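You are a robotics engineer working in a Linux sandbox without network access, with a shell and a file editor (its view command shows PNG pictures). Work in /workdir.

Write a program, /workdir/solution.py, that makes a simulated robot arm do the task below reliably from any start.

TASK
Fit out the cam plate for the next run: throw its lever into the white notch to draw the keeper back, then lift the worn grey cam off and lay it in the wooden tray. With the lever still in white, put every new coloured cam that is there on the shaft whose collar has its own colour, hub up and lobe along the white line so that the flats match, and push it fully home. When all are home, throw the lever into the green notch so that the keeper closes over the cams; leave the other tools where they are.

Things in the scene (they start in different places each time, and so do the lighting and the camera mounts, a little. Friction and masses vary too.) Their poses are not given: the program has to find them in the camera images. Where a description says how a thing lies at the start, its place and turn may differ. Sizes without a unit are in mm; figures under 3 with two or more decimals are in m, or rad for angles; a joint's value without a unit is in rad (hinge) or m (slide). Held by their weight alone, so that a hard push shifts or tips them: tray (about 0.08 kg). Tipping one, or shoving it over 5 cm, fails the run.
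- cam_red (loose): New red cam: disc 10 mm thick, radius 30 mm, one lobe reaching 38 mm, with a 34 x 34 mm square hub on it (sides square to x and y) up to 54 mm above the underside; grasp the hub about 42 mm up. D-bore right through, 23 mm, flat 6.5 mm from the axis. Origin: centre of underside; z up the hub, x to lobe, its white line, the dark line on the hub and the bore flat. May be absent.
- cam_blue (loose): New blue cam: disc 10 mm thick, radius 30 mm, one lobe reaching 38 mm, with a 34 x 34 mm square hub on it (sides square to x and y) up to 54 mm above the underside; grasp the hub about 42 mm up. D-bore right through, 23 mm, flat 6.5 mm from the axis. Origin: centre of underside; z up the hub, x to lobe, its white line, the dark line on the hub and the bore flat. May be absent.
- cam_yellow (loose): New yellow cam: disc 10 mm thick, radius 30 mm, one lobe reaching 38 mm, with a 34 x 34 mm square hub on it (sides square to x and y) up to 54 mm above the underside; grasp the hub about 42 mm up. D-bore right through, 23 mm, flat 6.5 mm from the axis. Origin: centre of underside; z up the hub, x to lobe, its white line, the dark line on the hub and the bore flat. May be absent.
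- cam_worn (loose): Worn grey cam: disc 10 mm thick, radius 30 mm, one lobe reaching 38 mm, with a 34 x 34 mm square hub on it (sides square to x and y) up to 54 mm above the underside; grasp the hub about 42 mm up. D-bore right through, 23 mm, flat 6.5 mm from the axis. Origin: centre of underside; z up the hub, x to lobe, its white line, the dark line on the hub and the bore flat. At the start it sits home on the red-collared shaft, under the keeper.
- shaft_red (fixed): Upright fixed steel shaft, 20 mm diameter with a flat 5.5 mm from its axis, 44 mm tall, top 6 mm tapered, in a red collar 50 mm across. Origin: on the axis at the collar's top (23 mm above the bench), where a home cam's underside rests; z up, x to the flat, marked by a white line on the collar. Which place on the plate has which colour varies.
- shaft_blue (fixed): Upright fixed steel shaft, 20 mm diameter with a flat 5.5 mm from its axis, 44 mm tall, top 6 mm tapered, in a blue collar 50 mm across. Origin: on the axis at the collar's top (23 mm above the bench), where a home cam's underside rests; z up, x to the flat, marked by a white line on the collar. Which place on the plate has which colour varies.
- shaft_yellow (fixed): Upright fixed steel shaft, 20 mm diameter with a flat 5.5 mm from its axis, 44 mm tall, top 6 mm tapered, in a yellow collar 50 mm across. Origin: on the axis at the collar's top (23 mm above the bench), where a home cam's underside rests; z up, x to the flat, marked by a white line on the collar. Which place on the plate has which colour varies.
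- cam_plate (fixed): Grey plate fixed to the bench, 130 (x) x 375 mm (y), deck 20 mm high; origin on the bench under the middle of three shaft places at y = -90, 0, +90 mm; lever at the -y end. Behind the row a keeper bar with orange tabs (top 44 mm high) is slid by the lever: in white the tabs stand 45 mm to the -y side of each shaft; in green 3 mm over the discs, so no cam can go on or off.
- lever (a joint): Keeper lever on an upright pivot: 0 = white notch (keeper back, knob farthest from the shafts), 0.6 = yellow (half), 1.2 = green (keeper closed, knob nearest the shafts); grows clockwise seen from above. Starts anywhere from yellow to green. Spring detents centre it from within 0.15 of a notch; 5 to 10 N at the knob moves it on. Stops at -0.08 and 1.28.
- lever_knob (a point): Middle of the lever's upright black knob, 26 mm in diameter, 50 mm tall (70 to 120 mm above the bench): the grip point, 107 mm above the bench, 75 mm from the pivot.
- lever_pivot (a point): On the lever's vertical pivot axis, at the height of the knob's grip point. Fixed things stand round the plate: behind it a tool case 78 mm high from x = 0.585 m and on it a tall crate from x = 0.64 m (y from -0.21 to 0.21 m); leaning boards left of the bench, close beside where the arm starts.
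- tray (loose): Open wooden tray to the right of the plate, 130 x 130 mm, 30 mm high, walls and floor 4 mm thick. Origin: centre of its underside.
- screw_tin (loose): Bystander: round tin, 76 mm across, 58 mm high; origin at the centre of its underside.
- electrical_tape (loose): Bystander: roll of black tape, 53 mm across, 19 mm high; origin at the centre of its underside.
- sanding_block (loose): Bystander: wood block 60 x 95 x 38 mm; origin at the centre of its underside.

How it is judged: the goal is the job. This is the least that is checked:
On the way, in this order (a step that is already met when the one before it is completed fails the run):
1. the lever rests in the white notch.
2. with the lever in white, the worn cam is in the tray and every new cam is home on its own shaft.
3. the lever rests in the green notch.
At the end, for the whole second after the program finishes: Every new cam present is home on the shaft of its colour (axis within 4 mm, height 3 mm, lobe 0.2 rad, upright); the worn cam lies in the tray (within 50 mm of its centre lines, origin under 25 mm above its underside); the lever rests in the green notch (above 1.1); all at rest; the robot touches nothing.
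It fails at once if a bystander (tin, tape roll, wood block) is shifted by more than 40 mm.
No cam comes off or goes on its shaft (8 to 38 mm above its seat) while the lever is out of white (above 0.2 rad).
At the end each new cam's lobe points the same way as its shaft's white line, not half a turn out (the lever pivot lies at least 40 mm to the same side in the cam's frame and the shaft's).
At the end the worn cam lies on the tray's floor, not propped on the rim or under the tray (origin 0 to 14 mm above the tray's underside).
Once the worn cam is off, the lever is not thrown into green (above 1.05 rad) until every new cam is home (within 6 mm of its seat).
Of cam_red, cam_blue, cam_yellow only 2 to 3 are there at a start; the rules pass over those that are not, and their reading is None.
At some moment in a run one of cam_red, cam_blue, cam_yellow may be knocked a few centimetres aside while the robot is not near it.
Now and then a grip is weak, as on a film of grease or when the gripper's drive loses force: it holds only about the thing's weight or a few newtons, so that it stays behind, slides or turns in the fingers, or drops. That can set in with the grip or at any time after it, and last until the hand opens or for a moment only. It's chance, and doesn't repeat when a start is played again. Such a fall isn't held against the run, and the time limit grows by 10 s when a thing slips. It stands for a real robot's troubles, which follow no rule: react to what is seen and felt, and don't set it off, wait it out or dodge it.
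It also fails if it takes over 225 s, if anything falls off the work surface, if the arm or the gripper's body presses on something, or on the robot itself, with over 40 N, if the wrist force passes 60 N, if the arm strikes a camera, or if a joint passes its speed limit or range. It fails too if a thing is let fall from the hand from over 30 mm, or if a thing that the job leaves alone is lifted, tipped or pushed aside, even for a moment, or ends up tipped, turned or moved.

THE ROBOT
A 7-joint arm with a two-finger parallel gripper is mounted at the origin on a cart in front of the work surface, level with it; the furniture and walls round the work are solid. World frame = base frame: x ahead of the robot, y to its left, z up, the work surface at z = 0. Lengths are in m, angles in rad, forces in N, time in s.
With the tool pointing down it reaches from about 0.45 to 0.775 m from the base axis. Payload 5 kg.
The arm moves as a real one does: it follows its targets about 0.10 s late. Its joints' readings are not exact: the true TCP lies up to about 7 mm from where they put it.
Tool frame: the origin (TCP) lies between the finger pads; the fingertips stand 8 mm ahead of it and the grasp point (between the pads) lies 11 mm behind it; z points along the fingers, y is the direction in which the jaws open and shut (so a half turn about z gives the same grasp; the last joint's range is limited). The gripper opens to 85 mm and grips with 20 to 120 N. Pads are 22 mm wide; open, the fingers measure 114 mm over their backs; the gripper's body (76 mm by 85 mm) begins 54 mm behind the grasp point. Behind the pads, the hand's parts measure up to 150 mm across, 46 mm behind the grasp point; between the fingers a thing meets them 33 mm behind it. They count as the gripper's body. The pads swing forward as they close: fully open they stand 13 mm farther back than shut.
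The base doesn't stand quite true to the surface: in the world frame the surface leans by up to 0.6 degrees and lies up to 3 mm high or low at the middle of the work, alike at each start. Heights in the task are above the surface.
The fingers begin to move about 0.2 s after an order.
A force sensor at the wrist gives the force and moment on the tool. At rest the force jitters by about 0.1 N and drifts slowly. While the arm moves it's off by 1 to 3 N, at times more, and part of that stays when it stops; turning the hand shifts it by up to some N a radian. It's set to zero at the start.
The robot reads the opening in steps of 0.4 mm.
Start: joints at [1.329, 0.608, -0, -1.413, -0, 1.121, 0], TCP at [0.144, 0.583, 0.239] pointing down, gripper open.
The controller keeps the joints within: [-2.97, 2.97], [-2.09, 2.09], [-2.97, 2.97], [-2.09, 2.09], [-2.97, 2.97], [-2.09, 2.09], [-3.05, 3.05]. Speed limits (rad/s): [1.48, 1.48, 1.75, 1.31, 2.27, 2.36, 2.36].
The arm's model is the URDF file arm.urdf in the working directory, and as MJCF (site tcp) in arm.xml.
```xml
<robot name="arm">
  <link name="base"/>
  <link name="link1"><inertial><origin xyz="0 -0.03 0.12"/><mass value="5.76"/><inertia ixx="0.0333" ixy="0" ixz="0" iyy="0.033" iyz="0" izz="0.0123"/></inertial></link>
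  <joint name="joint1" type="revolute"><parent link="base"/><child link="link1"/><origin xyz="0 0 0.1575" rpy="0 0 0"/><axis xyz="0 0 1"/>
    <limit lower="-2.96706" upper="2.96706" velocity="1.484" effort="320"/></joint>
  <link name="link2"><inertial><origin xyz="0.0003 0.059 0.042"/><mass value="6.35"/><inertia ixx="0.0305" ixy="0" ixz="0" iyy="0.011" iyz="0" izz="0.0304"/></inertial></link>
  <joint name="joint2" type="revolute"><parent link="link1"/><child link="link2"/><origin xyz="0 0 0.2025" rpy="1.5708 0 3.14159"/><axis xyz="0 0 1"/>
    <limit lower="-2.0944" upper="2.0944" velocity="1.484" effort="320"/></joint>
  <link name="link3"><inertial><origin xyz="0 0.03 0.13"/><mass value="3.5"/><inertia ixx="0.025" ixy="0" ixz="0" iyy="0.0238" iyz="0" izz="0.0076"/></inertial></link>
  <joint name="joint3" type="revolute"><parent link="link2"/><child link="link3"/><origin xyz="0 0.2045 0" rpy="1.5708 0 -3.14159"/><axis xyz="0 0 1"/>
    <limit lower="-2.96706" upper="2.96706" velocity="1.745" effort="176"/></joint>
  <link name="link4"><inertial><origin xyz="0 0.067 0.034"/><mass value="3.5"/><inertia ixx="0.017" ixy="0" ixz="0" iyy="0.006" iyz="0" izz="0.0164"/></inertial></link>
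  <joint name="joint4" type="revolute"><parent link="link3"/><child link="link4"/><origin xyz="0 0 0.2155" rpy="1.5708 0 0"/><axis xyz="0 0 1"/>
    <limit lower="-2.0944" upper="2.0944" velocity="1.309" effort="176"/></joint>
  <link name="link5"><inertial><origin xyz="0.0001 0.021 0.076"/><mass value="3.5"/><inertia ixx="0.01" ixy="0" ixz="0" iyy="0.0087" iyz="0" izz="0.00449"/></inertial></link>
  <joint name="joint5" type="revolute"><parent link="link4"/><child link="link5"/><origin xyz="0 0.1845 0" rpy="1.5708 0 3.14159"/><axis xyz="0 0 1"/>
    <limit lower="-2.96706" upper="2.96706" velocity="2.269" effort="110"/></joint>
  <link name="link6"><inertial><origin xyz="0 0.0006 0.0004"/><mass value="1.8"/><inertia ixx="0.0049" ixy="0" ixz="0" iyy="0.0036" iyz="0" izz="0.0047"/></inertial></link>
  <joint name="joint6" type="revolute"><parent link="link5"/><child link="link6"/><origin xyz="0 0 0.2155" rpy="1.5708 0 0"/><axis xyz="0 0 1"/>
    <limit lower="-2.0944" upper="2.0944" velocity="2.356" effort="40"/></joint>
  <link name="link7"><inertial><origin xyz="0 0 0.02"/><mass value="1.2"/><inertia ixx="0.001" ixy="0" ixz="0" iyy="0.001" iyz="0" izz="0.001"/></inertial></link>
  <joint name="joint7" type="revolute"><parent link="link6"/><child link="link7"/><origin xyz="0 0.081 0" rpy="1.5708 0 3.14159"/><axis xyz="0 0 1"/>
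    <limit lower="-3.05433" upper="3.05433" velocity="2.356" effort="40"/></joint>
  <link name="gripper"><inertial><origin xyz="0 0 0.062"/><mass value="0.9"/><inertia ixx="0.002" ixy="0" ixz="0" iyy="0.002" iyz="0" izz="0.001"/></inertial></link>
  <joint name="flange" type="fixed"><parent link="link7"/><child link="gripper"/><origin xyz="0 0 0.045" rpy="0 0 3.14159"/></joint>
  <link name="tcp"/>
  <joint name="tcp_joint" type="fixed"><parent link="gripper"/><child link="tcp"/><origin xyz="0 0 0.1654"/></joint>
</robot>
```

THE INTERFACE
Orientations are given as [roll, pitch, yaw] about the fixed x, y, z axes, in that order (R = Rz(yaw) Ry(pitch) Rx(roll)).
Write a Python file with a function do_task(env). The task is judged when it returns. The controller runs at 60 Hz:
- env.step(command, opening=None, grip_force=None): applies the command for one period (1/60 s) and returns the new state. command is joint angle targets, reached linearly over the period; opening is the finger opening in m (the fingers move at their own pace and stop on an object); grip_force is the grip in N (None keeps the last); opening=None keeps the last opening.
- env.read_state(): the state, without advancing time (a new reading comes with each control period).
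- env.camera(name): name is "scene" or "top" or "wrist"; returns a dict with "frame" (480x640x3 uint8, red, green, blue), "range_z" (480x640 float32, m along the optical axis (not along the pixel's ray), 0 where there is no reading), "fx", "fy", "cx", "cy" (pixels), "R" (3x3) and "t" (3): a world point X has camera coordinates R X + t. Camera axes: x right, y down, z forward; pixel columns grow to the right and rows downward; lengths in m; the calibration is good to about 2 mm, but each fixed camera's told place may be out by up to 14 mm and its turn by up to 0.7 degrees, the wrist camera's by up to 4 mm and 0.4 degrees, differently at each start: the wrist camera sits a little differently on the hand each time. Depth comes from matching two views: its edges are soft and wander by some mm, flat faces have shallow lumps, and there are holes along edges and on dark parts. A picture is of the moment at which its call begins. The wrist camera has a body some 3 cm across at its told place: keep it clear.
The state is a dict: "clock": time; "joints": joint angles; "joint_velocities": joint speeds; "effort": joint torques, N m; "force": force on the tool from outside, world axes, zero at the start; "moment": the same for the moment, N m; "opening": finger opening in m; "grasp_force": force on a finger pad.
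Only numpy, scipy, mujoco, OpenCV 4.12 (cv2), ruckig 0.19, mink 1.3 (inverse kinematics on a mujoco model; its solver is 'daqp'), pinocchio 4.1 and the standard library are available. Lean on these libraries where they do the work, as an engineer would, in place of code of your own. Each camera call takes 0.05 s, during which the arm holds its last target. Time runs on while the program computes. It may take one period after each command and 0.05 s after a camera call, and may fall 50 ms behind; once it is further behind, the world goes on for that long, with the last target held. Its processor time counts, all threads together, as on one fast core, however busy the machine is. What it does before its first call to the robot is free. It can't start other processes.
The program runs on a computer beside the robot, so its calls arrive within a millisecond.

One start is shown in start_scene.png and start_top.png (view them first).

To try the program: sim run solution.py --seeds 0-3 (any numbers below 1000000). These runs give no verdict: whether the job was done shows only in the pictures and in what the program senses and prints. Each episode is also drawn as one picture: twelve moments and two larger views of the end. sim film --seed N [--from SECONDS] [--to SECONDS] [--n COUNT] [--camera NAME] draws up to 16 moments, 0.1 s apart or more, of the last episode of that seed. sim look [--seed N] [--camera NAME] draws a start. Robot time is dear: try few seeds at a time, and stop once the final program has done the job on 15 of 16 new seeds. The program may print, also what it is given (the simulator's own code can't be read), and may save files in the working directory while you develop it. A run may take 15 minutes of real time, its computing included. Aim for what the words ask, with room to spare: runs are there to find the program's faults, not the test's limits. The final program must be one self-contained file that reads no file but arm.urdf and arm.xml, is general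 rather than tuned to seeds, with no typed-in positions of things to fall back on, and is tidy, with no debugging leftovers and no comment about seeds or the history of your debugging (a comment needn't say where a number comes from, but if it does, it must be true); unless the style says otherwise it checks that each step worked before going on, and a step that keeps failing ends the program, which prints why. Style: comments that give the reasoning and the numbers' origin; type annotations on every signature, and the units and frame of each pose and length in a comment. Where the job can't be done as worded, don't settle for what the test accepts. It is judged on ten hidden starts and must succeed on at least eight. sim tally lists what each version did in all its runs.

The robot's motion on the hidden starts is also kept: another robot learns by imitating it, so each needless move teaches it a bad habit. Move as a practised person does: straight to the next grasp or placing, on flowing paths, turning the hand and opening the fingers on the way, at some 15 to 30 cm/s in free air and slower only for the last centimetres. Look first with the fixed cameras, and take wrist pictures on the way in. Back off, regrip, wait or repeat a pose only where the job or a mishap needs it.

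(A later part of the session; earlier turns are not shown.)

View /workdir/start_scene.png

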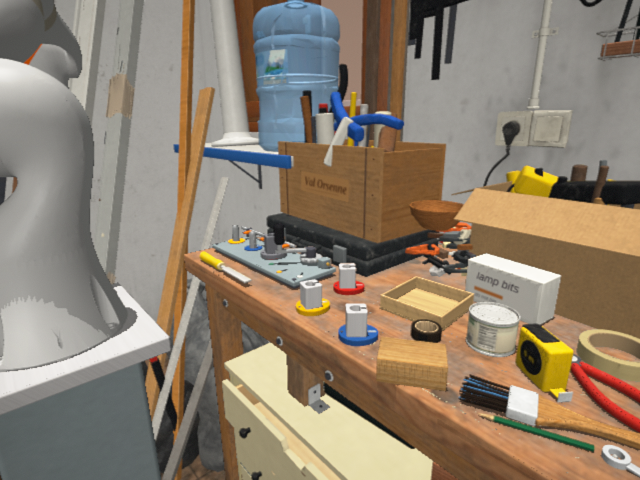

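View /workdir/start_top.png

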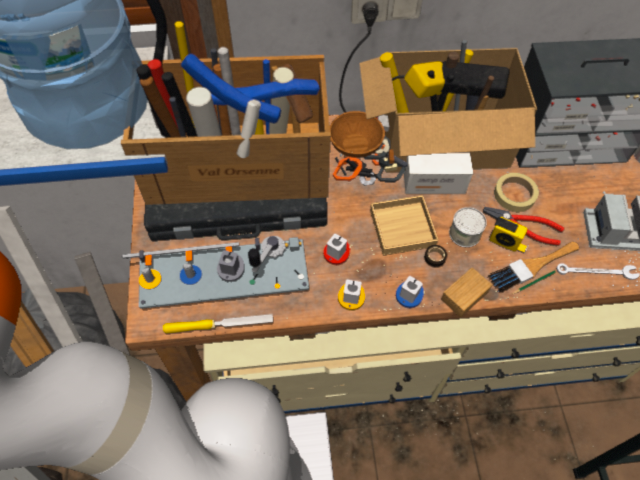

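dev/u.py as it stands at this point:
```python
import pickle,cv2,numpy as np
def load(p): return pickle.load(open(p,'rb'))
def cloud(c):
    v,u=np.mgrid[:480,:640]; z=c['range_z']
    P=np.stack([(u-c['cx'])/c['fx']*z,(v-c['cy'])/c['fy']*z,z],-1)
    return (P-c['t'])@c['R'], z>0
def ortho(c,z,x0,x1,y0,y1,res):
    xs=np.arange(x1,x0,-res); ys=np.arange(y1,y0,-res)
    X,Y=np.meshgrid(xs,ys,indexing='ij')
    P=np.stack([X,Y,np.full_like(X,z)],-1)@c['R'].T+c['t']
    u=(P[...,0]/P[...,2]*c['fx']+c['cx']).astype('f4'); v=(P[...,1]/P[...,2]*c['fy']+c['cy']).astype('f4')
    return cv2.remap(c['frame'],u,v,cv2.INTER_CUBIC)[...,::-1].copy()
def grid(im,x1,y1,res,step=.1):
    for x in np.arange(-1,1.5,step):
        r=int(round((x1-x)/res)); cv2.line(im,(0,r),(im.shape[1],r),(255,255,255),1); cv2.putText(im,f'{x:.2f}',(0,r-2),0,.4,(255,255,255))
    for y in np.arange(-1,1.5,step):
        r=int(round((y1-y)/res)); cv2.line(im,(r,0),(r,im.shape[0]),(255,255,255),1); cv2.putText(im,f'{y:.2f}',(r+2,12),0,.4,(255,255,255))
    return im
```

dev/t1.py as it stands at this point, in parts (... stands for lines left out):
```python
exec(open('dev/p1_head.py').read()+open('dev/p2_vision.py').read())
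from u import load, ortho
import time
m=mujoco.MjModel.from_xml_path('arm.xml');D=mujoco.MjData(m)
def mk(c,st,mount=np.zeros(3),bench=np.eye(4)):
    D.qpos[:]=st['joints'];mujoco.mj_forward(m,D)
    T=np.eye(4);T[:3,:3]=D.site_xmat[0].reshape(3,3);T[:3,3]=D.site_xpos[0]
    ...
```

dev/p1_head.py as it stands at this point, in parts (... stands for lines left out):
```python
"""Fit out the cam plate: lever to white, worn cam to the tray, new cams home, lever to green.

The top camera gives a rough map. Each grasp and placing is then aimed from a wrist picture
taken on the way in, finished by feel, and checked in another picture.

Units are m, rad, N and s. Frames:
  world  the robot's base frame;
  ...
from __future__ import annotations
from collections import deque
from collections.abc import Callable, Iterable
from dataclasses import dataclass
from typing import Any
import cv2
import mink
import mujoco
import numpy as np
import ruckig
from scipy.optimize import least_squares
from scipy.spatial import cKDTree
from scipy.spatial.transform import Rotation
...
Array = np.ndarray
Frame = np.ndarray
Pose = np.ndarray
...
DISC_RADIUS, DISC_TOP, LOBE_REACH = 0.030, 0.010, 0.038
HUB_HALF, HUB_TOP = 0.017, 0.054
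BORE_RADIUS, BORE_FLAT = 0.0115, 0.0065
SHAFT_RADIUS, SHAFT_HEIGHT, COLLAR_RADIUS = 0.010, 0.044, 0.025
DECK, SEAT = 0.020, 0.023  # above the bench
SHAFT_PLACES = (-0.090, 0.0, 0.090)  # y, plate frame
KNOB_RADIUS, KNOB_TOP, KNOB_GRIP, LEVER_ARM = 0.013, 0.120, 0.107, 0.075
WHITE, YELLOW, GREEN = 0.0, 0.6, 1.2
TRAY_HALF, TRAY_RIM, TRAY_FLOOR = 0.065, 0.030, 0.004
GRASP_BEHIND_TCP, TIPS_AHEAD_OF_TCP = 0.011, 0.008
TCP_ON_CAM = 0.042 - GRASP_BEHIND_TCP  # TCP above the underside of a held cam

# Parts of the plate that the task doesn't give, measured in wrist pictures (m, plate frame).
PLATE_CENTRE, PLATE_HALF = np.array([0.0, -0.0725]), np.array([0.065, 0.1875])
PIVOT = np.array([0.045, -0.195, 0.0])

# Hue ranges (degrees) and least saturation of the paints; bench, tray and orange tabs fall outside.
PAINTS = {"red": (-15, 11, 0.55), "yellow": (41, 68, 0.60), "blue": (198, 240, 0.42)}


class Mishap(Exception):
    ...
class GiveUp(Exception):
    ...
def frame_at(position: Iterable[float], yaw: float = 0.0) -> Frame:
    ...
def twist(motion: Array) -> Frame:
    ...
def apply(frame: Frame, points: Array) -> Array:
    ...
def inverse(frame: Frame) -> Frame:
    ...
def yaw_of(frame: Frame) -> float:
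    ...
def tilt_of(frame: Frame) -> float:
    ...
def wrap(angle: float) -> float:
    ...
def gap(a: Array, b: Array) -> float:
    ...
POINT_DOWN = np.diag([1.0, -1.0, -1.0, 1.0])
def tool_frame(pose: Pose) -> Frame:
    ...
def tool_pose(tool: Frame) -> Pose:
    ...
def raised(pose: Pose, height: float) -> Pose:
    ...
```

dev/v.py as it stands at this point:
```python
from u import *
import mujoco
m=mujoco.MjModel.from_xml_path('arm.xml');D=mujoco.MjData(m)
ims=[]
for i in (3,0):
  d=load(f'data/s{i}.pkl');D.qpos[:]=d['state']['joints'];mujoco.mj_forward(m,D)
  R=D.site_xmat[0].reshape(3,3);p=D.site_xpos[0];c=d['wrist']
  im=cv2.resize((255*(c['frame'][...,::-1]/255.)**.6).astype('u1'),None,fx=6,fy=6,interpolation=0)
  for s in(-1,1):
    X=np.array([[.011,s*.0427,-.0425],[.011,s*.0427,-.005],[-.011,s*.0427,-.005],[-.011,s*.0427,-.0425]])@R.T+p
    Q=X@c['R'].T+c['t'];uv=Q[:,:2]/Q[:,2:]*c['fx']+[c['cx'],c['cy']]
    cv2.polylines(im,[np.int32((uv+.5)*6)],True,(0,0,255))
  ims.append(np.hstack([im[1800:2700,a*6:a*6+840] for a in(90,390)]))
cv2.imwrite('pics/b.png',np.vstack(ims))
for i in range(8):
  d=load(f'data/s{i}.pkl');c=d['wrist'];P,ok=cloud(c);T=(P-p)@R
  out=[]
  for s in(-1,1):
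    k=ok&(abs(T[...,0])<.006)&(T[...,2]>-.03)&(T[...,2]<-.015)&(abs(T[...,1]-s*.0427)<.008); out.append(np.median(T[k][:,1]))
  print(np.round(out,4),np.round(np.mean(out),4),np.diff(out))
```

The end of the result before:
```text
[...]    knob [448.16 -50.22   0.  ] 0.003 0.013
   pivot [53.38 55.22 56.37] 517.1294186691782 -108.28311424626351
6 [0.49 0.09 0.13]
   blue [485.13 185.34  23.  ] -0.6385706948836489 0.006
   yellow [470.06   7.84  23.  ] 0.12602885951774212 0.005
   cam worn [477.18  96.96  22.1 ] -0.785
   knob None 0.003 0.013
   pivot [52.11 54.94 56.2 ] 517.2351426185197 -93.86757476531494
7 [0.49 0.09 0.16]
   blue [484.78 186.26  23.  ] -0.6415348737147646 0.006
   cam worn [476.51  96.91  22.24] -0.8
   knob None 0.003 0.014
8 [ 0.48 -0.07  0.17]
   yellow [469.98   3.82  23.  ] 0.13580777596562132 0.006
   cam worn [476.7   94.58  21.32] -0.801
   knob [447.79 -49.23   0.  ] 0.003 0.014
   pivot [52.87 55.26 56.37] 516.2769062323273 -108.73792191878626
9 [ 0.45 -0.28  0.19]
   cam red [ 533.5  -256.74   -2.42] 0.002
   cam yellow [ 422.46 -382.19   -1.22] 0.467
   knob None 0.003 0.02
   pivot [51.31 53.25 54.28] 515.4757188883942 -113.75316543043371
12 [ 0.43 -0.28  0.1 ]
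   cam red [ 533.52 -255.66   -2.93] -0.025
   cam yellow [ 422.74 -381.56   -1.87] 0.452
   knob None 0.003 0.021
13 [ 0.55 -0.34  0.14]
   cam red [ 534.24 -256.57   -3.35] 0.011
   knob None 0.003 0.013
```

```bash
cd /workdir; python - <<'E'
s=open('dev/p1_head.py').read()
s=s.replace("-0.0725","-0.075").replace("0.045, -0.195","0.045, -0.190")
open('dev/p1_head.py','w').write(s)
E
cat > dev/p3_arm.py <<'E'
# ---------------------------------------------------------------- moving

PERIOD = 1 / 60  # s
FREE_SPEED, RISE_SPEED = 0.27, 0.20  # m/s, across and up or down
LINEAR_LIMITS = (0.9, 5.0)  # m/s2, m/s3
TURN_LIMITS = (1.3, 4.5, 25.0)  # rad/s, rad/s2, rad/s3; leaves the last joint speed to spare
JOINT_SPEEDS = (1.48, 1.48, 1.75, 1.31, 2.27, 2.36, 2.36)  # rad/s
JAWS_APART = 0.054  # m: 10 mm clear of a hub on each side
GRIP = 40.0  # N
BUMP = 25.0  # N: more than any step needs, well under the 60 N limit
GIVE = 0.0006  # m/s of sideways yielding for each N


class Stroke:
    """A jerk-limited displacement. Strokes that overlap in time add up to one flowing path."""

    def __init__(self, shape: Callable[[float], Pose], length: float, turn: float, speed: float) -> None:
        """shape(s) is the change of pose at progress s in 0..1, over a path `length` (m) and a
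        `turn` (rad), at up to `speed` (m/s)."""
        limits = np.minimum(np.array([speed, *LINEAR_LIMITS]) / max(length, 1e-4), np.array(TURN_LIMITS) / max(turn, 1e-3))
        request, profile = ruckig.InputParameter(1), ruckig.Trajectory(1)
        request.current_position, request.target_position = [0.0], [1.0]
        request.max_velocity, request.max_acceleration, request.max_jerk = ([limit] for limit in limits)
        ruckig.Ruckig(1).calculate(request, profile)
        self.shape, self.start = shape, 0.0  # s, on the arm's plan clock
        self.times = np.linspace(0, profile.duration, int(profile.duration / PERIOD) + 2)
        self.progress = np.array([profile.at_time(t)[0][0] for t in self.times])

    @classmethod
    def line(cls, change: Pose, speed: float) -> Stroke:
        """A straight change of pose at up to `speed` (m/s)."""
        return cls(lambda s: s * change, np.linalg.norm(change[:3]), np.linalg.norm(change[3:]), speed)

    @property
    def end(self) -> float:
        return self.start + self.times[-1]

    def at(self, time: float) -> Pose:
        return self.shape(np.interp(time - self.start, self.times, self.progress))

    def time_to(self, progress: Array | float) -> Array:
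        """Time (s) from its start until the stroke has made some progress."""
        return np.interp(progress, self.progress, self.times)


class Arm:
    """Plays strokes on the robot, watches grip and force meanwhile, and takes the pictures."""

    def __init__(self, env: Any) -> None:
        model = mujoco.MjModel.from_xml_path("arm.xml")
        self.ordered, self.measured = mink.Configuration(model), mink.Configuration(model)
        self.reach = mink.FrameTask("tcp", "site", position_cost=1.0, orientation_cost=0.5)
        self.elbow_up = mink.PostureTask(model, cost=np.array([0, 0, 0.03, 0, 0, 0, 0]))
        self.elbow_up.set_target(np.zeros(7))
        self.limits = [mink.ConfigurationLimit(model, min_distance_from_limits=0.015),
                       mink.VelocityLimit(model, {f"joint{i + 1}": 0.9 * v for i, v in enumerate(JOINT_SPEEDS)})]
        self.env, self.state = env, env.read_state()
        self.ordered.update(self.state["joints"])
        self.bench: Frame = np.eye(4)  # in the world frame
        self.mount = np.zeros(3)  # m, tool frame: the wrist camera's true place less its told one
        self.base: Pose = tool_pose(self.tool)  # where the finished strokes have led
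        self.strokes: list[Stroke] = []
        self.now = 0.0  # s, plan clock: it stands still while the program computes
        self.forces = deque([self.state["force"]], maxlen=6)
        self.opening: float | None = None  # m, as ordered
        self.held_width: float | None = None  # m, while something is gripped

    @property
    def tool(self) -> Frame:
        """The tool frame according to the joint readings."""
        self.measured.update(self.state["joints"])
        return inverse(self.bench) @ self.measured.get_transform_frame_to_world("tcp", "site").as_matrix()

    @property
    def pose(self) -> Pose:
        """The pose being ordered now."""
        return self.base + sum(stroke.at(self.now) for stroke in self.strokes)

    @property
    def goal(self) -> Pose:
        """Where the strokes under way will end."""
        return self.base + sum(stroke.shape(1.0) for stroke in self.strokes)

    @property
    def end(self) -> float:
        """When (s, plan clock) the strokes under way will end."""
        return max([self.now] + [stroke.end for stroke in self.strokes])

    @property
    def steady_force(self) -> Array:
        """Force on the tool (N) averaged over 0.1 s: the zero for the contact that follows."""
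        return np.mean(self.forces, axis=0)

    def set_bench(self, bench: Frame) -> None:
        """Work in another bench frame (given in the present one) without a jump in the motion."""
        self.base = self.base + tool_pose(inverse(bench) @ tool_frame(self.pose)) - self.pose
        self.bench = self.bench @ bench

    def add(self, stroke: Stroke, start: float = 0.0) -> Stroke:
        """Queue a stroke to begin at `start` (s, plan clock), or now if that is past."""
        stroke.start = max(start, self.now)
        self.strokes.append(stroke)
        return stroke

    def move(self, goal: Pose, speed: float = RISE_SPEED, start: float = 0.0) -> Stroke:
        """Queue a straight stroke that makes the motion end at a goal."""
        return self.add(Stroke.line(goal - self.goal, speed), start)

    def hop(self, goal: Pose, least_height: Callable[[Array], Array]) -> float:
        """Queue a rise, a straight crossing and a descent, overlapped as far as least_height
        (TCP height for each xy, m) allows. Returns when (s, plan clock) the crossing ends."""
        here = self.goal
        across = Stroke.line((goal - here) * [1, 1, 0, 1, 1, 1], FREE_SPEED)
        path = here[:2] + across.progress[:, None] * (goal - here)[:2]
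        need = least_height(path)
        # The first and last 2 mm are the plumb lines over the thing left and the thing aimed at.
        leaving, arriving = ~near(path, here, 0.002), ~near(path, goal, 0.002)
        top = max(here[2], goal[2], need[leaving & arriving].max(initial=0.0))
        up = Stroke.line(raised(np.zeros(6), top - here[2]), RISE_SPEED)
        down = Stroke.line(raised(np.zeros(6), goal[2] - top), RISE_SPEED)
        climb = up.time_to((need - here[2]) / max(top - here[2], 1e-6)) - across.times
        fall = across.times - down.time_to((top - need) / max(top - goal[2], 1e-6))
        self.add(up)
        self.add(across, self.now + climb[leaving].max(initial=0.0))
        latest = across.start + fall[arriving & (need > goal[2])].max(initial=0.0)
        self.add(down, max(latest, up.end - 0.2, across.end - down.times[-1]))
        return across.end

    def send(self, periods: float = 1.0) -> None:
        """Advance the plan by some control periods and order the joints there."""
        self.now += periods * PERIOD
        self.base = self.base + sum(stroke.shape(1.0) for stroke in self.strokes if stroke.end <= self.now)
        self.strokes = [stroke for stroke in self.strokes if stroke.end > self.now]
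        self.reach.set_target(mink.SE3.from_matrix(self.bench @ tool_frame(self.pose)))
        speeds = mink.solve_ik(self.ordered, [self.reach, self.elbow_up], PERIOD, "daqp", 1e-8, limits=self.limits)
        self.ordered.integrate_inplace(speeds, PERIOD)
        self.state = self.env.step(self.ordered.q, self.opening, GRIP)
        self.forces.append(self.state["force"])

    def tick(self) -> None:
        """One control period, with an eye on the grip and the force."""
        self.send()
        if self.held_width is not None and self.state["opening"] < self.held_width - 0.006:
            self.held_width = None
            raise Mishap("it slipped out of the fingers")
        if np.linalg.norm(self.state["force"]) > BUMP:
            raise Mishap("the hand met something hard")

    def run(self, until: float | None = None) -> None:
        """Play the strokes up to a time (s, plan clock), or to their end."""
        until = self.end if until is None else until
        while self.now < until:
            self.tick()

    def give_way(self, zero: Array, axes: Array = np.eye(2)) -> None:
        """Yield for one period to sideways force beyond `zero` (N); `axes` projects it (2x2)."""
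        push = axes @ (self.state["force"] - zero)[:2]
        size = np.linalg.norm(push)
        if size > 2.0:  # N, the sensor's error while moving
            self.base[:2] += GIVE * (size - 2.0) * push / size * PERIOD

    def halt(self) -> None:
        """Drop the rest of the plan: brake along the path, or fall back at once off a contact."""
        if np.linalg.norm(self.state["force"]) > BUMP / 2:
            self.base, self.strokes = tool_pose(self.tool), []
        for rate in np.linspace(1, 0, 14)[1:] if self.strokes else ():
            self.send(rate)
        self.base, self.strokes = self.pose, []

    def grip(self, width: float) -> None:
        """Close the jaws as the motion ends, on something that should be `width` (m) wide."""
        self.run(self.end - 0.08)  # the fingers take 0.2 s to start, the arm 0.1 s to arrive
        self.opening, zero, deadline = 0.0, self.steady_force, self.now + 2.0
        firm = 0
        while firm < 5 and self.now < deadline and self.state["opening"] > width - 0.006:
            self.give_way(zero)
            self.tick()
            firm = firm + 1 if self.state["grasp_force"] > 5.0 else 0
        if abs(self.state["opening"] - width) > 0.004:
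            raise Mishap(f"the jaws closed to {self.state['opening'] * 1000:.0f} mm")
        self.held_width = width

    def release(self) -> None:
        """Open the jaws, and return as soon as they are clear of what they held."""
        clear, deadline = min(self.state["opening"] + 0.004, JAWS_APART - 0.002), self.now + 1.0
        self.opening, self.held_width = JAWS_APART, None
        while self.state["opening"] < clear and self.now < deadline:
            self.send()

    def lower(self, lowest: float, speed_at: Callable[[float], float], push: float) -> bool:
        """Go down, yielding sideways, until the tool meets `push` (N) or the TCP is at `lowest` (m).
        speed_at gives the speed (m/s) for each TCP height (m). Returns whether it met that force."""
        zero, speed = self.steady_force, 0.0
        while self.pose[2] > lowest:
            load = self.state["force"][2] - zero[2]
            if load > push:
                return True
            wanted = speed_at(self.pose[2]) if load < 3.0 else 0.004
            speed = min(wanted, speed + 0.5 * PERIOD)
            self.base[2] -= speed * PERIOD
            self.give_way(zero)
            self.tick()
        return False

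    def picture(self, name: str = "wrist") -> View:
        """Take a picture. The target stands still for its three periods, so a moving plan skips
        half of that before it and half after, which keeps the arm's pace nearly even."""
        moving = bool(self.strokes)
        if moving:
            self.send(1.75)
            self.send(1.75)
        self.state = self.env.read_state()
        tool, shot = self.tool, self.env.camera(name)
        camera = np.eye(4)
        camera[:3, :3], camera[:3, 3] = shot["R"], shot["t"]
        camera = inverse(camera @ self.bench)
        if name == "wrist":
            camera[:3, 3] += tool[:3, :3] @ self.mount
        if moving:
            self.now += 1.5 * PERIOD
        return View(shot["frame"], shot["range_z"], np.array([shot["fx"], shot["fy"]]),
                    np.array([shot["cx"], shot["cy"]]), camera, tool)


E
cat > dev/p4_job.py <<'E'
# ---------------------------------------------------------------- the job

TRIES = 5
LOOK_HEIGHT = 0.22  # m, TCP: from here the wrist camera sees the whole plate
HOVER = 0.065  # m above a grasp: the fingertips clear the hub by 34 mm and don't hide it

# The hand as spheres [x, y, z, radius] (m, tool frame) at JAWS_APART: camera, fingers, knuckles.
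HAND = np.array([[0.081, 0.009, -0.134, 0.024]]
                + [[0.0, side * y, z, radius] for side in (-1, 1)
                   for y, z, radius in ((0.031, -0.005, 0.012), (0.040, -0.035, 0.014), (0.052, -0.062, 0.018))])


@dataclass
class Shaft:
    """What is known of one shaft."""
    seat: Array  # m, centre of the collar's top
    yaw: float | None = None  # rad, heading of the white line


class Job:
    """What is known of the scene, and the steps of the job."""

    def __init__(self, env: Any) -> None:
        self.arm = Arm(env)
        self.plate: Frame = np.eye(4)
        self.tray: Frame = np.eye(4)
        self.places: dict[str, float] = {}  # m, each colour's y in the plate frame
        self.shafts: dict[str, Shaft] = {}
        self.cams: dict[str, Frame] = {}  # where each cam was last seen
        self.done: list[str] = []
        self.knob = np.zeros(3)  # m, at bench height
        self.scenery = np.zeros((0, 3))  # m, points on the tall things round the work
        self.in_hand: Frame = np.eye(4)  # the held cam, tool frame

    # ---- keeping track of things

    def survey(self) -> None:
        """Map the bench with the top camera, and find the wrist camera's true place on the hand."""
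        arm = self.arm
        top = arm.picture("top")
        arm.mount = mount_error(arm.picture(), arm.state["opening"])
        points, colours = top.cloud(1)
        in_reach = near(points, np.zeros(2), 0.90) & (points[:, 0] > 0.3) & (points[:, 2] > -0.04)
        points, colours = points[in_reach], colours[in_reach]
        low = points[points[:, 2] < 0.03][::5]
        levelled = level_frame(low, (0.0,), np.percentile(low[:, 2], 35), np.median(low, axis=0))
        points = apply(inverse(levelled), points)
        heights = HeightMap(points[points[:, 2] < 0.13], 0.004)
        deck, deck_score = heights.match((0.011, 0.050), plate_weights, 0.22, np.radians(np.arange(-20, 21, 2.5)))
        self.tray, tray_score = heights.match((0.012, 0.036), tray_weights, 0.12, np.radians(np.arange(-45, 45, 7.5)))
        if deck_score < 0.4 or tray_score < 0.4:
            raise GiveUp("the top camera doesn't show both the plate and the tray")
        self.plate = deck @ frame_at([*-PLATE_CENTRE, 0.0])

        # The worn cam hides the red collar, so red gets the place that is left.
        free = list(SHAFT_PLACES)
        for paint in ("blue", "yellow"):
            spots = points[painted(colours, paint)]
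            self.places[paint] = max(free, key=lambda y: near(spots, apply(self.plate, np.array([0, y, 0])), 0.03).sum())
            free.remove(self.places[paint])
        self.places["red"] = free[0]

        # A loose cam is a hub-sized stump with a ring of paint low down round it.
        stumps = [top for top in heights.blobs(0.036, (0.018, 0.048)) if top[2, 3] < 0.065 and not self.on_plate(top[:3, 3])]
        for paint in PAINTS:
            spots = points[painted(colours, paint) & (points[:, 2] < 0.035)]
            counts = [near(spots, stump[:3, 3], LOBE_REACH).sum() for stump in stumps]
            if max(counts, default=0) > 80:  # pixels; a whole disc shows about 250
                self.cams[paint] = frame_at([*stumps[int(np.argmax(counts))][:2, 3], 0.0], yaw_of(self.plate))
        if len(self.cams) < 2:
            raise GiveUp("the top camera shows fewer than two new cams")
        self.scenery = points[(points[:, 2] > 0.07) & (points[:, 2] < 0.40) & ~self.on_plate(points)][::3]
        self.knob = self.knob_at(YELLOW)

    def on_plate(self, points: Array) -> Array:
        """Which points (m) are over the plate."""
        return np.all(np.abs(apply(inverse(self.plate), points)[..., :2] - PLATE_CENTRE) < PLATE_HALF, axis=-1)

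    def register(self, view: View) -> None:
        """Level the bench frame and place the plate from a wrist view of all of it, then shift the
        top camera's map, which can be 30 mm out, to agree."""
        points = view.cloud(6, TIPS_AHEAD_OF_TCP)[0]
        middle = apply(self.plate, np.r_[PLATE_CENTRE, 0.0])
        deck = np.percentile(points[self.on_plate(points), 2], 45)
        bench = level_frame(points[near(points, middle, 0.25)], (0.0, DECK), deck - DECK, middle)
        self.arm.set_bench(bench)
        view.camera, view.tool = inverse(bench) @ view.camera, inverse(bench) @ view.tool

        seats = [find_collar(view, paint, apply(self.plate, np.array([0, self.places[paint], SEAT])), 0.04)
                 for paint in ("blue", "yellow")]
        if seats[0] is None or seats[1] is None:
            raise Mishap("the blue and yellow collars don't both show")
        row = (seats[0] - seats[1]) / (self.places["blue"] - self.places["yellow"])
        if abs(np.linalg.norm(row) - 1) > 0.05:
            raise Mishap("the collars aren't as far apart as they should be")
        origin = np.mean(seats, axis=0) - row * (self.places["blue"] + self.places["yellow"]) / 2
        self.plate = frame_at([*origin[:2], 0.0], np.arctan2(-row[0], row[1]))
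        shift = frame_at(apply(self.plate, np.r_[PLATE_CENTRE, 0.0]) - middle)
        self.tray, self.scenery = shift @ self.tray, apply(shift, self.scenery)
        self.cams = {name: shift @ cam for name, cam in self.cams.items()}
        self.shafts = {paint: Shaft(apply(self.plate, np.array([0, y, SEAT]))) for paint, y in self.places.items()}
        self.cams["worn"] = frame_at(self.shafts["red"].seat, yaw_of(self.plate))

    def note(self, view: View) -> set[str]:
        """Update the knob, the bare shafts and the waiting cams from a wrist view.
        Returns what was seen: "knob", "shaft <colour>" and the names of cams."""
        holding = self.arm.held_width is not None
        points, colours = view.cloud(2, TCP_ON_CAM + 0.015 if holding else TIPS_AHEAD_OF_TCP + 0.004)
        cams = find_upright_cams(view, points, colours, set(self.cams) - set(self.done))
        self.cams.update(cams)
        seen = set(cams)
        knob = find_knob(points, self.pivot)
        if knob is not None:
            self.knob = knob
            seen.add("knob")
        for paint, shaft in self.shafts.items():
            # Joint errors change from place to place, so only a nearby view improves a known seat.
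            if paint in self.done or (shaft.yaw is not None and gap(view.tool[:3, 3], shaft.seat) > 0.10):
                continue
            seat = find_collar(view, paint, shaft.seat, 0.008)
            yaw = None if seat is None else find_white_line(view, seat)
            if yaw is not None:
                shaft.seat, shaft.yaw = seat, yaw
                seen.add(f"shaft {paint}")
        self.clutter = points[points[:, 2] > 0.015][::4]
        return seen

    @property
    def pivot(self) -> Array:
        """The lever's pivot (m), at bench height."""
        return apply(self.plate, PIVOT)

    def lever_yaw(self, angle: float) -> float:
        """Heading (rad) from the knob to the pivot at a lever angle; in yellow it is the plate's x."""
        return yaw_of(self.plate) + YELLOW - angle

    def knob_at(self, angle: float) -> Array:
        """The knob's position (m, at bench height) at a lever angle (rad)."""
        return apply(frame_at(self.pivot, self.lever_yaw(angle)), np.array([-LEVER_ARM, 0, 0]))

    @property
    def lever(self) -> float:
        """The lever angle (rad) when the knob was last seen."""
        x, y, _ = self.pivot - self.knob
        return wrap(self.lever_yaw(0.0) - np.arctan2(y, x))

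    # ---- keeping clear

    def least_height(self, path: Array) -> Array:
        """The TCP height (m) that clears everything at each xy (m) of a crossing."""
        hang = self.in_hand[2, 3] + 0.016 if self.arm.held_width else TIPS_AHEAD_OF_TCP + 0.016
        tops = np.full(len(path), 0.058)  # the tin, the tallest loose thing
        for shaft in self.shafts.values():
            tops[near(path, shaft.seat, 0.075)] = SEAT + HUB_TOP
        tops[near(path, self.knob, 0.070)] = KNOB_TOP
        return tops + hang

    def hop(self, goal: Pose) -> float:
        """Queue a hop to a goal. Returns when (s, plan clock) it is over it."""
        return self.arm.hop(goal, self.least_height)

    def clearance(self, poses: Iterable[Pose], obstacles: cKDTree) -> float:
        """The least gap (m) between the hand at some poses and obstacle points."""
        centres = np.array([apply(tool_frame(pose), HAND[:, :3]) for pose in poses])
        return float((obstacles.query(centres, distance_upper_bound=0.1)[0] - HAND[:, 3]).min())

    def shaft_frame(self, paint: str) -> Frame:
        """A shaft's frame; until its line is seen it is taken to face along the plate."""
        shaft = self.shafts[paint]
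        return frame_at(shaft.seat, yaw_of(self.plate) if shaft.yaw is None else shaft.yaw)

    def choose_grasp(self, name: str) -> Frame:
        """Of the four ways to take a square hub, the one with the least turning that keeps the
        hand clear at both ends and on the way. Returns the tool frame in the cam frame."""
        cam = self.cams[name]
        knob = np.array([self.knob + [KNOB_RADIUS * np.cos(a), KNOB_RADIUS * np.sin(a), z]
                         for a in np.arange(0, 6.2, 0.5) for z in np.linspace(0.07, KNOB_TOP, 6)])
        beside = self.clutter[near(self.clutter, cam[:3, 3], 0.09) & ~near(self.clutter, cam[:3, 3], LOBE_REACH + 0.003)]
        obstacles = cKDTree(np.vstack([self.scenery, knob, beside]), balanced_tree=False)
        here = self.arm.goal

        def cost(grasp: Frame) -> float:
            take = tool_pose(cam @ grasp)
            put = self.tray_pose(take[3]) if name == "worn" else tool_pose(self.shaft_frame(name) @ grasp)
            way = [a + s * (b - a) for a, b in ((here, take), (take, put)) for s in np.linspace(0.1, 0.9, 5)]
            way = [np.r_[pose[:2], KNOB_TOP + 0.03, pose[3:]] for pose in way]
            room = self.clearance([take, put, raised(take, HOVER), raised(put, HOVER), *way], obstacles)
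            wound = max(abs(pose[3] - np.arctan2(pose[1], pose[0])) for pose in (take, put))
            turning = abs(take[3] - here[3]) + abs(put[3] - take[3]) + 0.5 * (abs(take[3]) + abs(put[3]))
            return turning + 500 * max(0.012 - room, 0) + 100 * (wound > 2.8)

        return min((frame_at((0, 0, TCP_ON_CAM), k * np.pi / 2) @ POINT_DOWN for k in range(4)), key=cost)

    def tray_pose(self, yaw: float) -> Pose:
        """The pose that sets the held cam in the tray, for a hand that comes with some yaw (rad).
        Boxes stand close behind the tray, so the camera goes to the side that leads from the plate
        and the cam 12 mm short of the middle, which leaves it 11 mm clear of the wall."""
        x, y, _ = self.tray[:3, 3]
        return np.array([x - 0.012, y, TRAY_FLOOR + TCP_ON_CAM, np.clip(yaw, -2.0, -1.15), 0.0, 0.0])

    # ---- steps

    def attempt(self, step: str, action: Callable[[], None], recover: Callable[[], bool]) -> None:
        """Do a step. After a mishap recover() looks afresh and tells whether it is done anyway."""
        for tries in range(TRIES):
            try:
                if tries == 0 or not recover():
                    action()
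                print(f"{self.arm.state['clock']:5.1f} s  {step}: done")
                return
            except Mishap as mishap:
                print(f"{self.arm.state['clock']:5.1f} s  {step}: {mishap}")
                self.arm.halt()
        raise GiveUp(f"{step} failed {TRIES} times")

    def come_to_plate(self) -> None:
        """Sweep in over the plate, and measure it in passing. The straight line from the start
        draws the hand in towards the base, away from the leaning boards."""
        arm = self.arm
        over = apply(self.plate, np.array([-0.035, -0.045, LOOK_HEIGHT]))
        arm.opening = JAWS_APART
        arm.move(np.r_[over, yaw_of(self.plate), 0, 0], FREE_SPEED)
        arm.run(arm.end - 0.3)
        view = arm.picture()
        self.register(view)
        if "knob" not in self.note(view):
            raise Mishap("the lever's knob doesn't show")

    def knob_pose(self, knob: Array) -> Pose:
        """The grasp of the knob at a position (m), with the jaws along its arc: the pads then push
        it squarely, whatever their friction."""
        x, y, _ = self.pivot - knob
        return np.array([knob[0], knob[1], KNOB_GRIP - GRASP_BEHIND_TCP, np.arctan2(y, x), 0.0, 0.0])

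    def descend_on(self, aim: Callable[[], Pose], thing: str, height: float) -> None:
        """Hop to a `height` (m) over the grasp that aim() gives, look, and flow down onto it.
        If the thing wasn't where expected, get over it and look again first."""
        arm = self.arm
        for _ in range(3):
            expected = aim()
            arm.run(self.hop(raised(expected, height)) - 0.22)
            if thing not in self.note(arm.picture()):
                raise Mishap(f"the {thing} one isn't where it was" if thing in self.cams else f"the {thing} doesn't show")
            grasp = aim()
            if gap(grasp, expected) < 0.020 and abs(grasp[3] - expected[3]) < 0.5:
                arm.move(np.r_[grasp[:2], arm.goal[2], grasp[3:]])
                arm.move(grasp, start=arm.end - 0.33)  # aligned before the fingertips are level with it
                return
        raise Mishap(f"can't get over the {thing}")

    def throw_lever(self, notch: float) -> None:
        """Grip the knob, swing it round its pivot into a notch (rad), let go and check it stays."""
        arm = self.arm
        self.descend_on(lambda: self.knob_pose(self.knob), "knob", 0.062)
        arm.grip(2 * KNOB_RADIUS)
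        start, swing = self.lever, notch - self.lever
        origin = self.knob_pose(self.knob_at(start))
        arc = arm.add(Stroke(lambda s: self.knob_pose(self.knob_at(start + s * swing)) - origin,
                             LEVER_ARM * abs(swing), abs(swing), 0.12))
        zero = arm.steady_force
        while arm.now < arc.end:
            along = np.array([np.cos(arm.pose[3]), np.sin(arm.pose[3])])
            arm.give_way(zero, np.outer(along, along))
            arm.tick()
        arm.release()
        self.knob = self.knob_at(notch)
        rise = arm.move(raised(arm.goal, 0.052))
        arm.run(rise.end - 0.17)
        if "knob" not in self.note(arm.picture()) or abs(self.lever - notch) > 0.08:
            raise Mishap(f"the lever isn't in the notch (last seen at {self.lever:.2f} rad)")

    def back_off(self) -> bool:
        """Open the hand and draw it straight up. Nothing gets done by that, so it returns False."""
        self.arm.release()
        self.arm.move(raised(self.arm.goal, max(0.16 - self.arm.goal[2], 0.0)))
        self.arm.run()
        return False

    def pick(self, name: str) -> None:
        """Take a cam by its hub."""
        self.descend_on(lambda: tool_pose(self.cams[name] @ self.choose_grasp(name)), name, HOVER)
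        self.in_hand = inverse(tool_frame(self.arm.goal)) @ self.cams[name]
        self.arm.grip(2 * HUB_HALF)

    def check_hold(self, view: View) -> Frame:
        """Measure how the cam sits in the fingers. Returns its frame at the moment of the view."""
        held = find_held_cam(view, self.in_hand)
        if held is None:
            raise Mishap("the cam can't be made out in the fingers")
        self.in_hand = held
        return view.tool @ held

    def pose_for(self, cam: Frame) -> Pose:
        """The pose that brings the held cam to a frame."""
        return tool_pose(cam @ inverse(self.in_hand))

    def lay_in_tray(self) -> None:
        """Carry the held worn cam to the tray and set it down on the floor."""
        arm = self.arm
        zero, yaw = arm.steady_force, arm.goal[3]
        over = self.hop(raised(self.tray_pose(yaw), 0.075))
        while arm.pose[2] < SEAT + SHAFT_HEIGHT + TCP_ON_CAM:  # the shaft guides it until it is off
            arm.give_way(zero)
            arm.tick()
        arm.run(over - 0.45)
        view = arm.picture()
        self.check_hold(view)
        self.note(view)
        self.find_tray(view)
        put = self.tray_pose(yaw)
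        put[2] = TRAY_FLOOR + self.in_hand[2, 3]
        arm.move(np.r_[put[:2], arm.goal[2], put[3:]])
        arm.move(raised(put, 0.012), start=over - 0.25)
        arm.run(arm.end - 0.12)
        if not arm.lower(put[2] - 0.015, lambda height: 0.02, 4.0):
            raise Mishap("the tray's floor wasn't felt")
        if not self.in_place("worn", self.check_hold(arm.picture())):
            raise Mishap("it didn't come to rest on the tray's floor")
        arm.release()

    def find_tray(self, view: View) -> None:
        """Refine the tray's frame from a wrist view, if enough of its rim shows."""
        points = view.cloud(2, TCP_ON_CAM + 0.015)[0]
        points = points[near(points, self.tray[:3, 3], 0.13)]
        if len(points) > 500:
            yaws = yaw_of(self.tray) + np.radians([-4, 0, 4])
            tray, score = HeightMap(points, 0.002).match((0.020, 0.036), tray_weights, 0.11, yaws)
            if score > 0.4:
                self.tray = tray

    def put_on_shaft(self, paint: str) -> None:
        """Carry the held cam to its shaft, feel it over the taper and push it home."""
        arm = self.arm
        arm.run(self.hop(raised(self.pose_for(self.shaft_frame(paint)), 0.085)) - 0.35)
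        view = arm.picture()
        self.check_hold(view)
        self.note(view)
        if self.shafts[paint].yaw is None:
            raise Mishap("the collar's white line doesn't show")
        home = self.pose_for(self.shaft_frame(paint))
        tip = home[2] + SHAFT_HEIGHT
        arm.move(np.r_[home[:2], arm.goal[2], home[3:]])
        arm.move(raised(home, SHAFT_HEIGHT + 0.008), start=arm.end - 0.33)
        arm.run(arm.end - 0.12)
        arm.lower(home[2] - 0.012, lambda z: np.interp(z, [home[2] + 0.003, home[2] + 0.012, tip - 0.014, tip - 0.008],
                                                       [0.015, 0.07, 0.07, 0.025]), 10.0)
        if not self.in_place(paint, self.check_hold(arm.picture())):
            raise Mishap("it didn't go home")
        arm.release()

    def in_place(self, name: str, cam: Frame) -> bool:
        """Whether a cam at a frame is where the job wants it. The tolerances allow for the joint
        errors between two views; a cam that isn't on its shaft or the floor is much farther out."""
        if tilt_of(cam) > 0.12:
            return False
        if name == "worn":
            x, y, z = (inverse(self.tray) @ cam)[:3, 3]
            return max(abs(x), abs(y)) < 0.04 and z < TRAY_FLOOR + 0.008
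        local = inverse(self.shaft_frame(name)) @ cam
        return gap(local[:3, 3], np.zeros(2)) < 0.006 and abs(local[2, 3]) < 0.004 and abs(yaw_of(local)) < 0.2

    def transfer(self, name: str) -> None:
        """Bring a cam to its place, from the hand if it is still held."""
        if self.arm.held_width is None:
            self.pick(name)
        if name == "worn":
            self.lay_in_tray()
        else:
            self.put_on_shaft(name)

    def find_again(self, name: str) -> bool:
        """After a mishap, find a cam that is no longer held. Returns whether it is in place."""
        if self.arm.held_width is not None:
            return False
        self.back_off()
        if name not in self.note(self.arm.picture()):
            raise Mishap("can't find it")
        return self.in_place(name, self.cams[name])

    def run(self) -> None:
        """The whole job."""
        self.survey()
        self.attempt("measure the plate", self.come_to_plate, lambda: False)
        self.attempt("lever to white", lambda: self.throw_lever(WHITE), self.back_off)
        while len(self.done) < len(self.cams):
            # The worn cam first; then always the nearest, but red last, when its collar has been seen.
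            name = min(set(self.cams) - set(self.done),
                       key=lambda n: (n != "worn", n == "red", gap(self.cams[n][:3, 3], self.arm.goal)))
            self.attempt(f"{name} cam", lambda: self.transfer(name), lambda: self.find_again(name))
            self.done.append(name)
        self.attempt("lever to green", lambda: self.throw_lever(GREEN), self.back_off)
        self.arm.run(self.arm.end + 0.2)


def do_task(env: Any) -> None:
    """Entry point."""
    try:
        Job(env).run()
    except GiveUp as reason:
        print(f"Stopped: {reason}")
E
cat > dev/wrap.py <<'E'


# ---- development logging
import pickle as _pk, time as _tm, traceback as _tb
_do=do_task
class _Env:
    def __init__(s,e): s.e=e; s.log=[]; s.pics=[]; s.job=None
    def read_state(s): return s.e.read_state()
    def camera(s,n):
        c=s.e.camera(n); return c
    def step(s,q,o=None,g=None):
        st=s.e.step(q,o,g); a=_J[0].arm; s.log.append((a.pose,np.array(q),st,o)); return st
_J=[None]
_i=Job.__init__
def _init(s,env): _J[0]=s; _i(s,env)
Job.__init__=_init
_p=Arm.picture
def _pic(s,name='wrist'):
    v=_p(s,name); s.env.pics.append((s.state['clock'],name,v)); return v
Arm.picture=_pic
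_f=lambda T:f"{(T[:3,3]*1000).round(1)} yaw {yaw_of(T):.3f} tilt {tilt_of(T):.3f}"
_n=Job.note
def _note(s,v,*a,**k):
    t=_tm.process_time(); r=_n(s,v,*a,**k); t=_tm.process_time()-t
    o=[]
    for n in sorted(r):
        if n=='knob': o.append(f"knob {s.lever:.3f} r{gap(s.knob,s.pivot)*1000:.1f}")
        elif n.startswith('shaft'): h=s.shafts[n[6:]]; o.append(f"{n} {(h.seat[:2]*1000).round(1)} {h.yaw:.3f}")
        else: o.append(f"{n} {(s.cams[n][:3,3]*1000).round(1)} {yaw_of(s.cams[n]):.3f}")
    print(f"    . {s.arm.state['clock']:.1f} #{len(s.arm.env.pics)-1} {t*1000:.0f}ms",'; '.join(o)); return r
Job.note=_note
_c=Job.check_hold
def _ch(s,v):
    r=_c(s,v); print(f"    . {s.arm.state['clock']:.1f} #{len(s.arm.env.pics)-1} held {(s.in_hand[:3,3]*1000).round(1)} at",_f(r)); return r
Job.check_hold=_ch
def do_task(env):
    e=_Env(env)
    try: _do(e)
    except Exception: print(_tb.format_exc())
    j=_J[0]
    key=int(abs(e.pics[0][2].camera[0,3])*1e6)%1000000
    print('log',key,'plate',_f(j.plate),'tray',_f(j.tray),'mount',(j.arm.mount*1000).round(1))
    _pk.dump((e.log,[(t,n,v.__dict__) for t,n,v in e.pics]),open(f'/workdir/data/run_{key}.pkl','wb'))
E
cat > dev/build.sh <<'E'
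cd /workdir; cat dev/p1_head.py dev/p2_vision.py dev/p3_arm.py dev/p4_job.py > solution.py; cat solution.py dev/wrap.py > dev/run.py
E
sh dev/build.sh
cat > dev/t3.py <<'E'
import sys,time,glob; sys.path.insert(0,'.')
from solution import *
from u import load
np.set_printoptions(precision=3,suppress=True,linewidth=170)
class E:
    def __init__(s,d): s.d=d
    def read_state(s): return s.d['state']
    def camera(s,n): return s.d[n]
mt=HeightMap.match
def m2(*a):
    r=mt(*a);print('  score',round(r[1],2),end='');return r
HeightMap.match=m2
for f in sorted(glob.glob('data/s?*.pkl')):
    if 'scout' in f: continue
    j=Job(E(load(f)));t=time.time();j.survey()
    print(f,round(time.time()-t,2),j.plate[:2,3],round(yaw_of(j.plate),2),j.tray[:2,3],round(yaw_of(j.tray),2),j.places,{k:v[:2,3] for k,v in j.cams.items()},len(j.scenery))
E
python dev/t3.py
```

```text
  score 0.65  score 0.73data/s0.pkl 0.16 [0.492 0.095] -0.09 [ 0.581 -0.36 ] 0.0 {'blue': -0.09, 'yellow': 0.09, 'red': 0.0} {'red': array([ 0.399, -0.222]), 'yellow': array([ 0.4  , -0.329])} 17075
  score 0.66  score 0.66data/s1.pkl 0.13 [0.483 0.101] -0.09 [ 0.593 -0.382] 0.0 {'blue': 0.09, 'yellow': -0.09, 'red': 0.0} {'red': array([ 0.541, -0.252]), 'yellow': array([ 0.433, -0.378])} 16092
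  score 0.61  score 0.57data/s2.pkl 0.13 [0.473 0.138] 0.09 [ 0.559 -0.376] -0.13 {'blue': 0.09, 'yellow': 0.0, 'red': -0.09} {'red': array([ 0.513, -0.234]), 'yellow': array([ 0.395, -0.298]), 'blue': array([ 0.392, -0.195])} 17062
  score 0.62  score 0.67data/s3.pkl 0.13 [0.486 0.079] 0.04 [ 0.581 -0.4  ] 0.0 {'blue': 0.0, 'yellow': -0.09, 'red': 0.09} {'red': array([ 0.521, -0.264]), 'yellow': array([ 0.428, -0.251]), 'blue': array([ 0.405, -0.346])} 16431
  score 0.6  score 0.54
Traceback (most recent call last):
  File "/workdir/dev/t3.py", line 15, in <module>
    j=Job(E(load(f)));t=time.time();j.survey()
                                    ~~~~~~~~^^
  File "/workdir/solution.py", line 750, in survey
    raise GiveUp("the top camera shows fewer than two new cams")
solution.GiveUp: the top camera shows fewer than two new cams
```

```bash
cd /workdir; cat > dev/t4.py <<'E'
exec(open('dev/t3.py').read().split('mt=')[0])
ims=[]
bl=HeightMap.blobs
def b2(s,l,z):
    r=bl(s,l,(0.005,0.1));print([(t[:3,3]*1000).round().tolist() for t in r if t[0,3]<.56 and -.45<t[1,3]<-.15]);
    H=s.heights; i,j=((np.array([.33,-.65])-s.corner)/s.cell).astype(int)
    ims.append(cv2.resize(cv2.applyColorMap(np.uint8(np.clip((H[i:i+80,j:j+225]+.01)/.08,0,1)*255),cv2.COLORMAP_TURBO)[::-1,::-1],None,fx=4,fy=4,interpolation=0));return bl(s,l,z)
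HeightMap.blobs=b2
for i in range(8):
    d=load(f'data/s{i}.pkl');j=Job(E(d))
    try:j.survey()
    except GiveUp as e: print(e)
    print(i,j.cams.keys())
cv2.imwrite('pics/a.png',np.vstack([np.hstack(ims[i:i+2]) for i in range(0,8,2)]))
E
python dev/t4.py
```

View /workdir/pics/a.png

```text
[[399.0, -222.0, 49.0], [400.0, -329.0, 49.0]]
0 dict_keys(['red', 'yellow'])
[[541.0, -252.0, 47.0], [433.0, -378.0, 50.0]]
1 dict_keys(['red', 'yellow'])
[[513.0, -234.0, 47.0], [395.0, -298.0, 49.0], [392.0, -195.0, 49.0]]
2 dict_keys(['red', 'yellow', 'blue'])
[[530.0, -165.0, 39.0], [521.0, -264.0, 47.0], [428.0, -251.0, 47.0], [405.0, -346.0, 48.0]]
3 dict_keys(['red', 'yellow', 'blue'])
[[502.0, -233.0, 50.0], [404.0, -194.0, 49.0], [379.0, -374.0, 48.0]]
the top camera shows fewer than two new cams
4 dict_keys(['blue'])
[[470.0, -226.0, 44.0], [435.0, -338.0, 50.0]]
the top camera shows fewer than two new cams
5 dict_keys([])
[[522.0, -238.0, 47.0], [433.0, -205.0, 47.0], [387.0, -291.0, 50.0]]
6 dict_keys(['red', 'blue'])
[[462.0, -293.0, 45.0], [442.0, -193.0, 48.0]]
7 dict_keys(['red', 'blue'])
```

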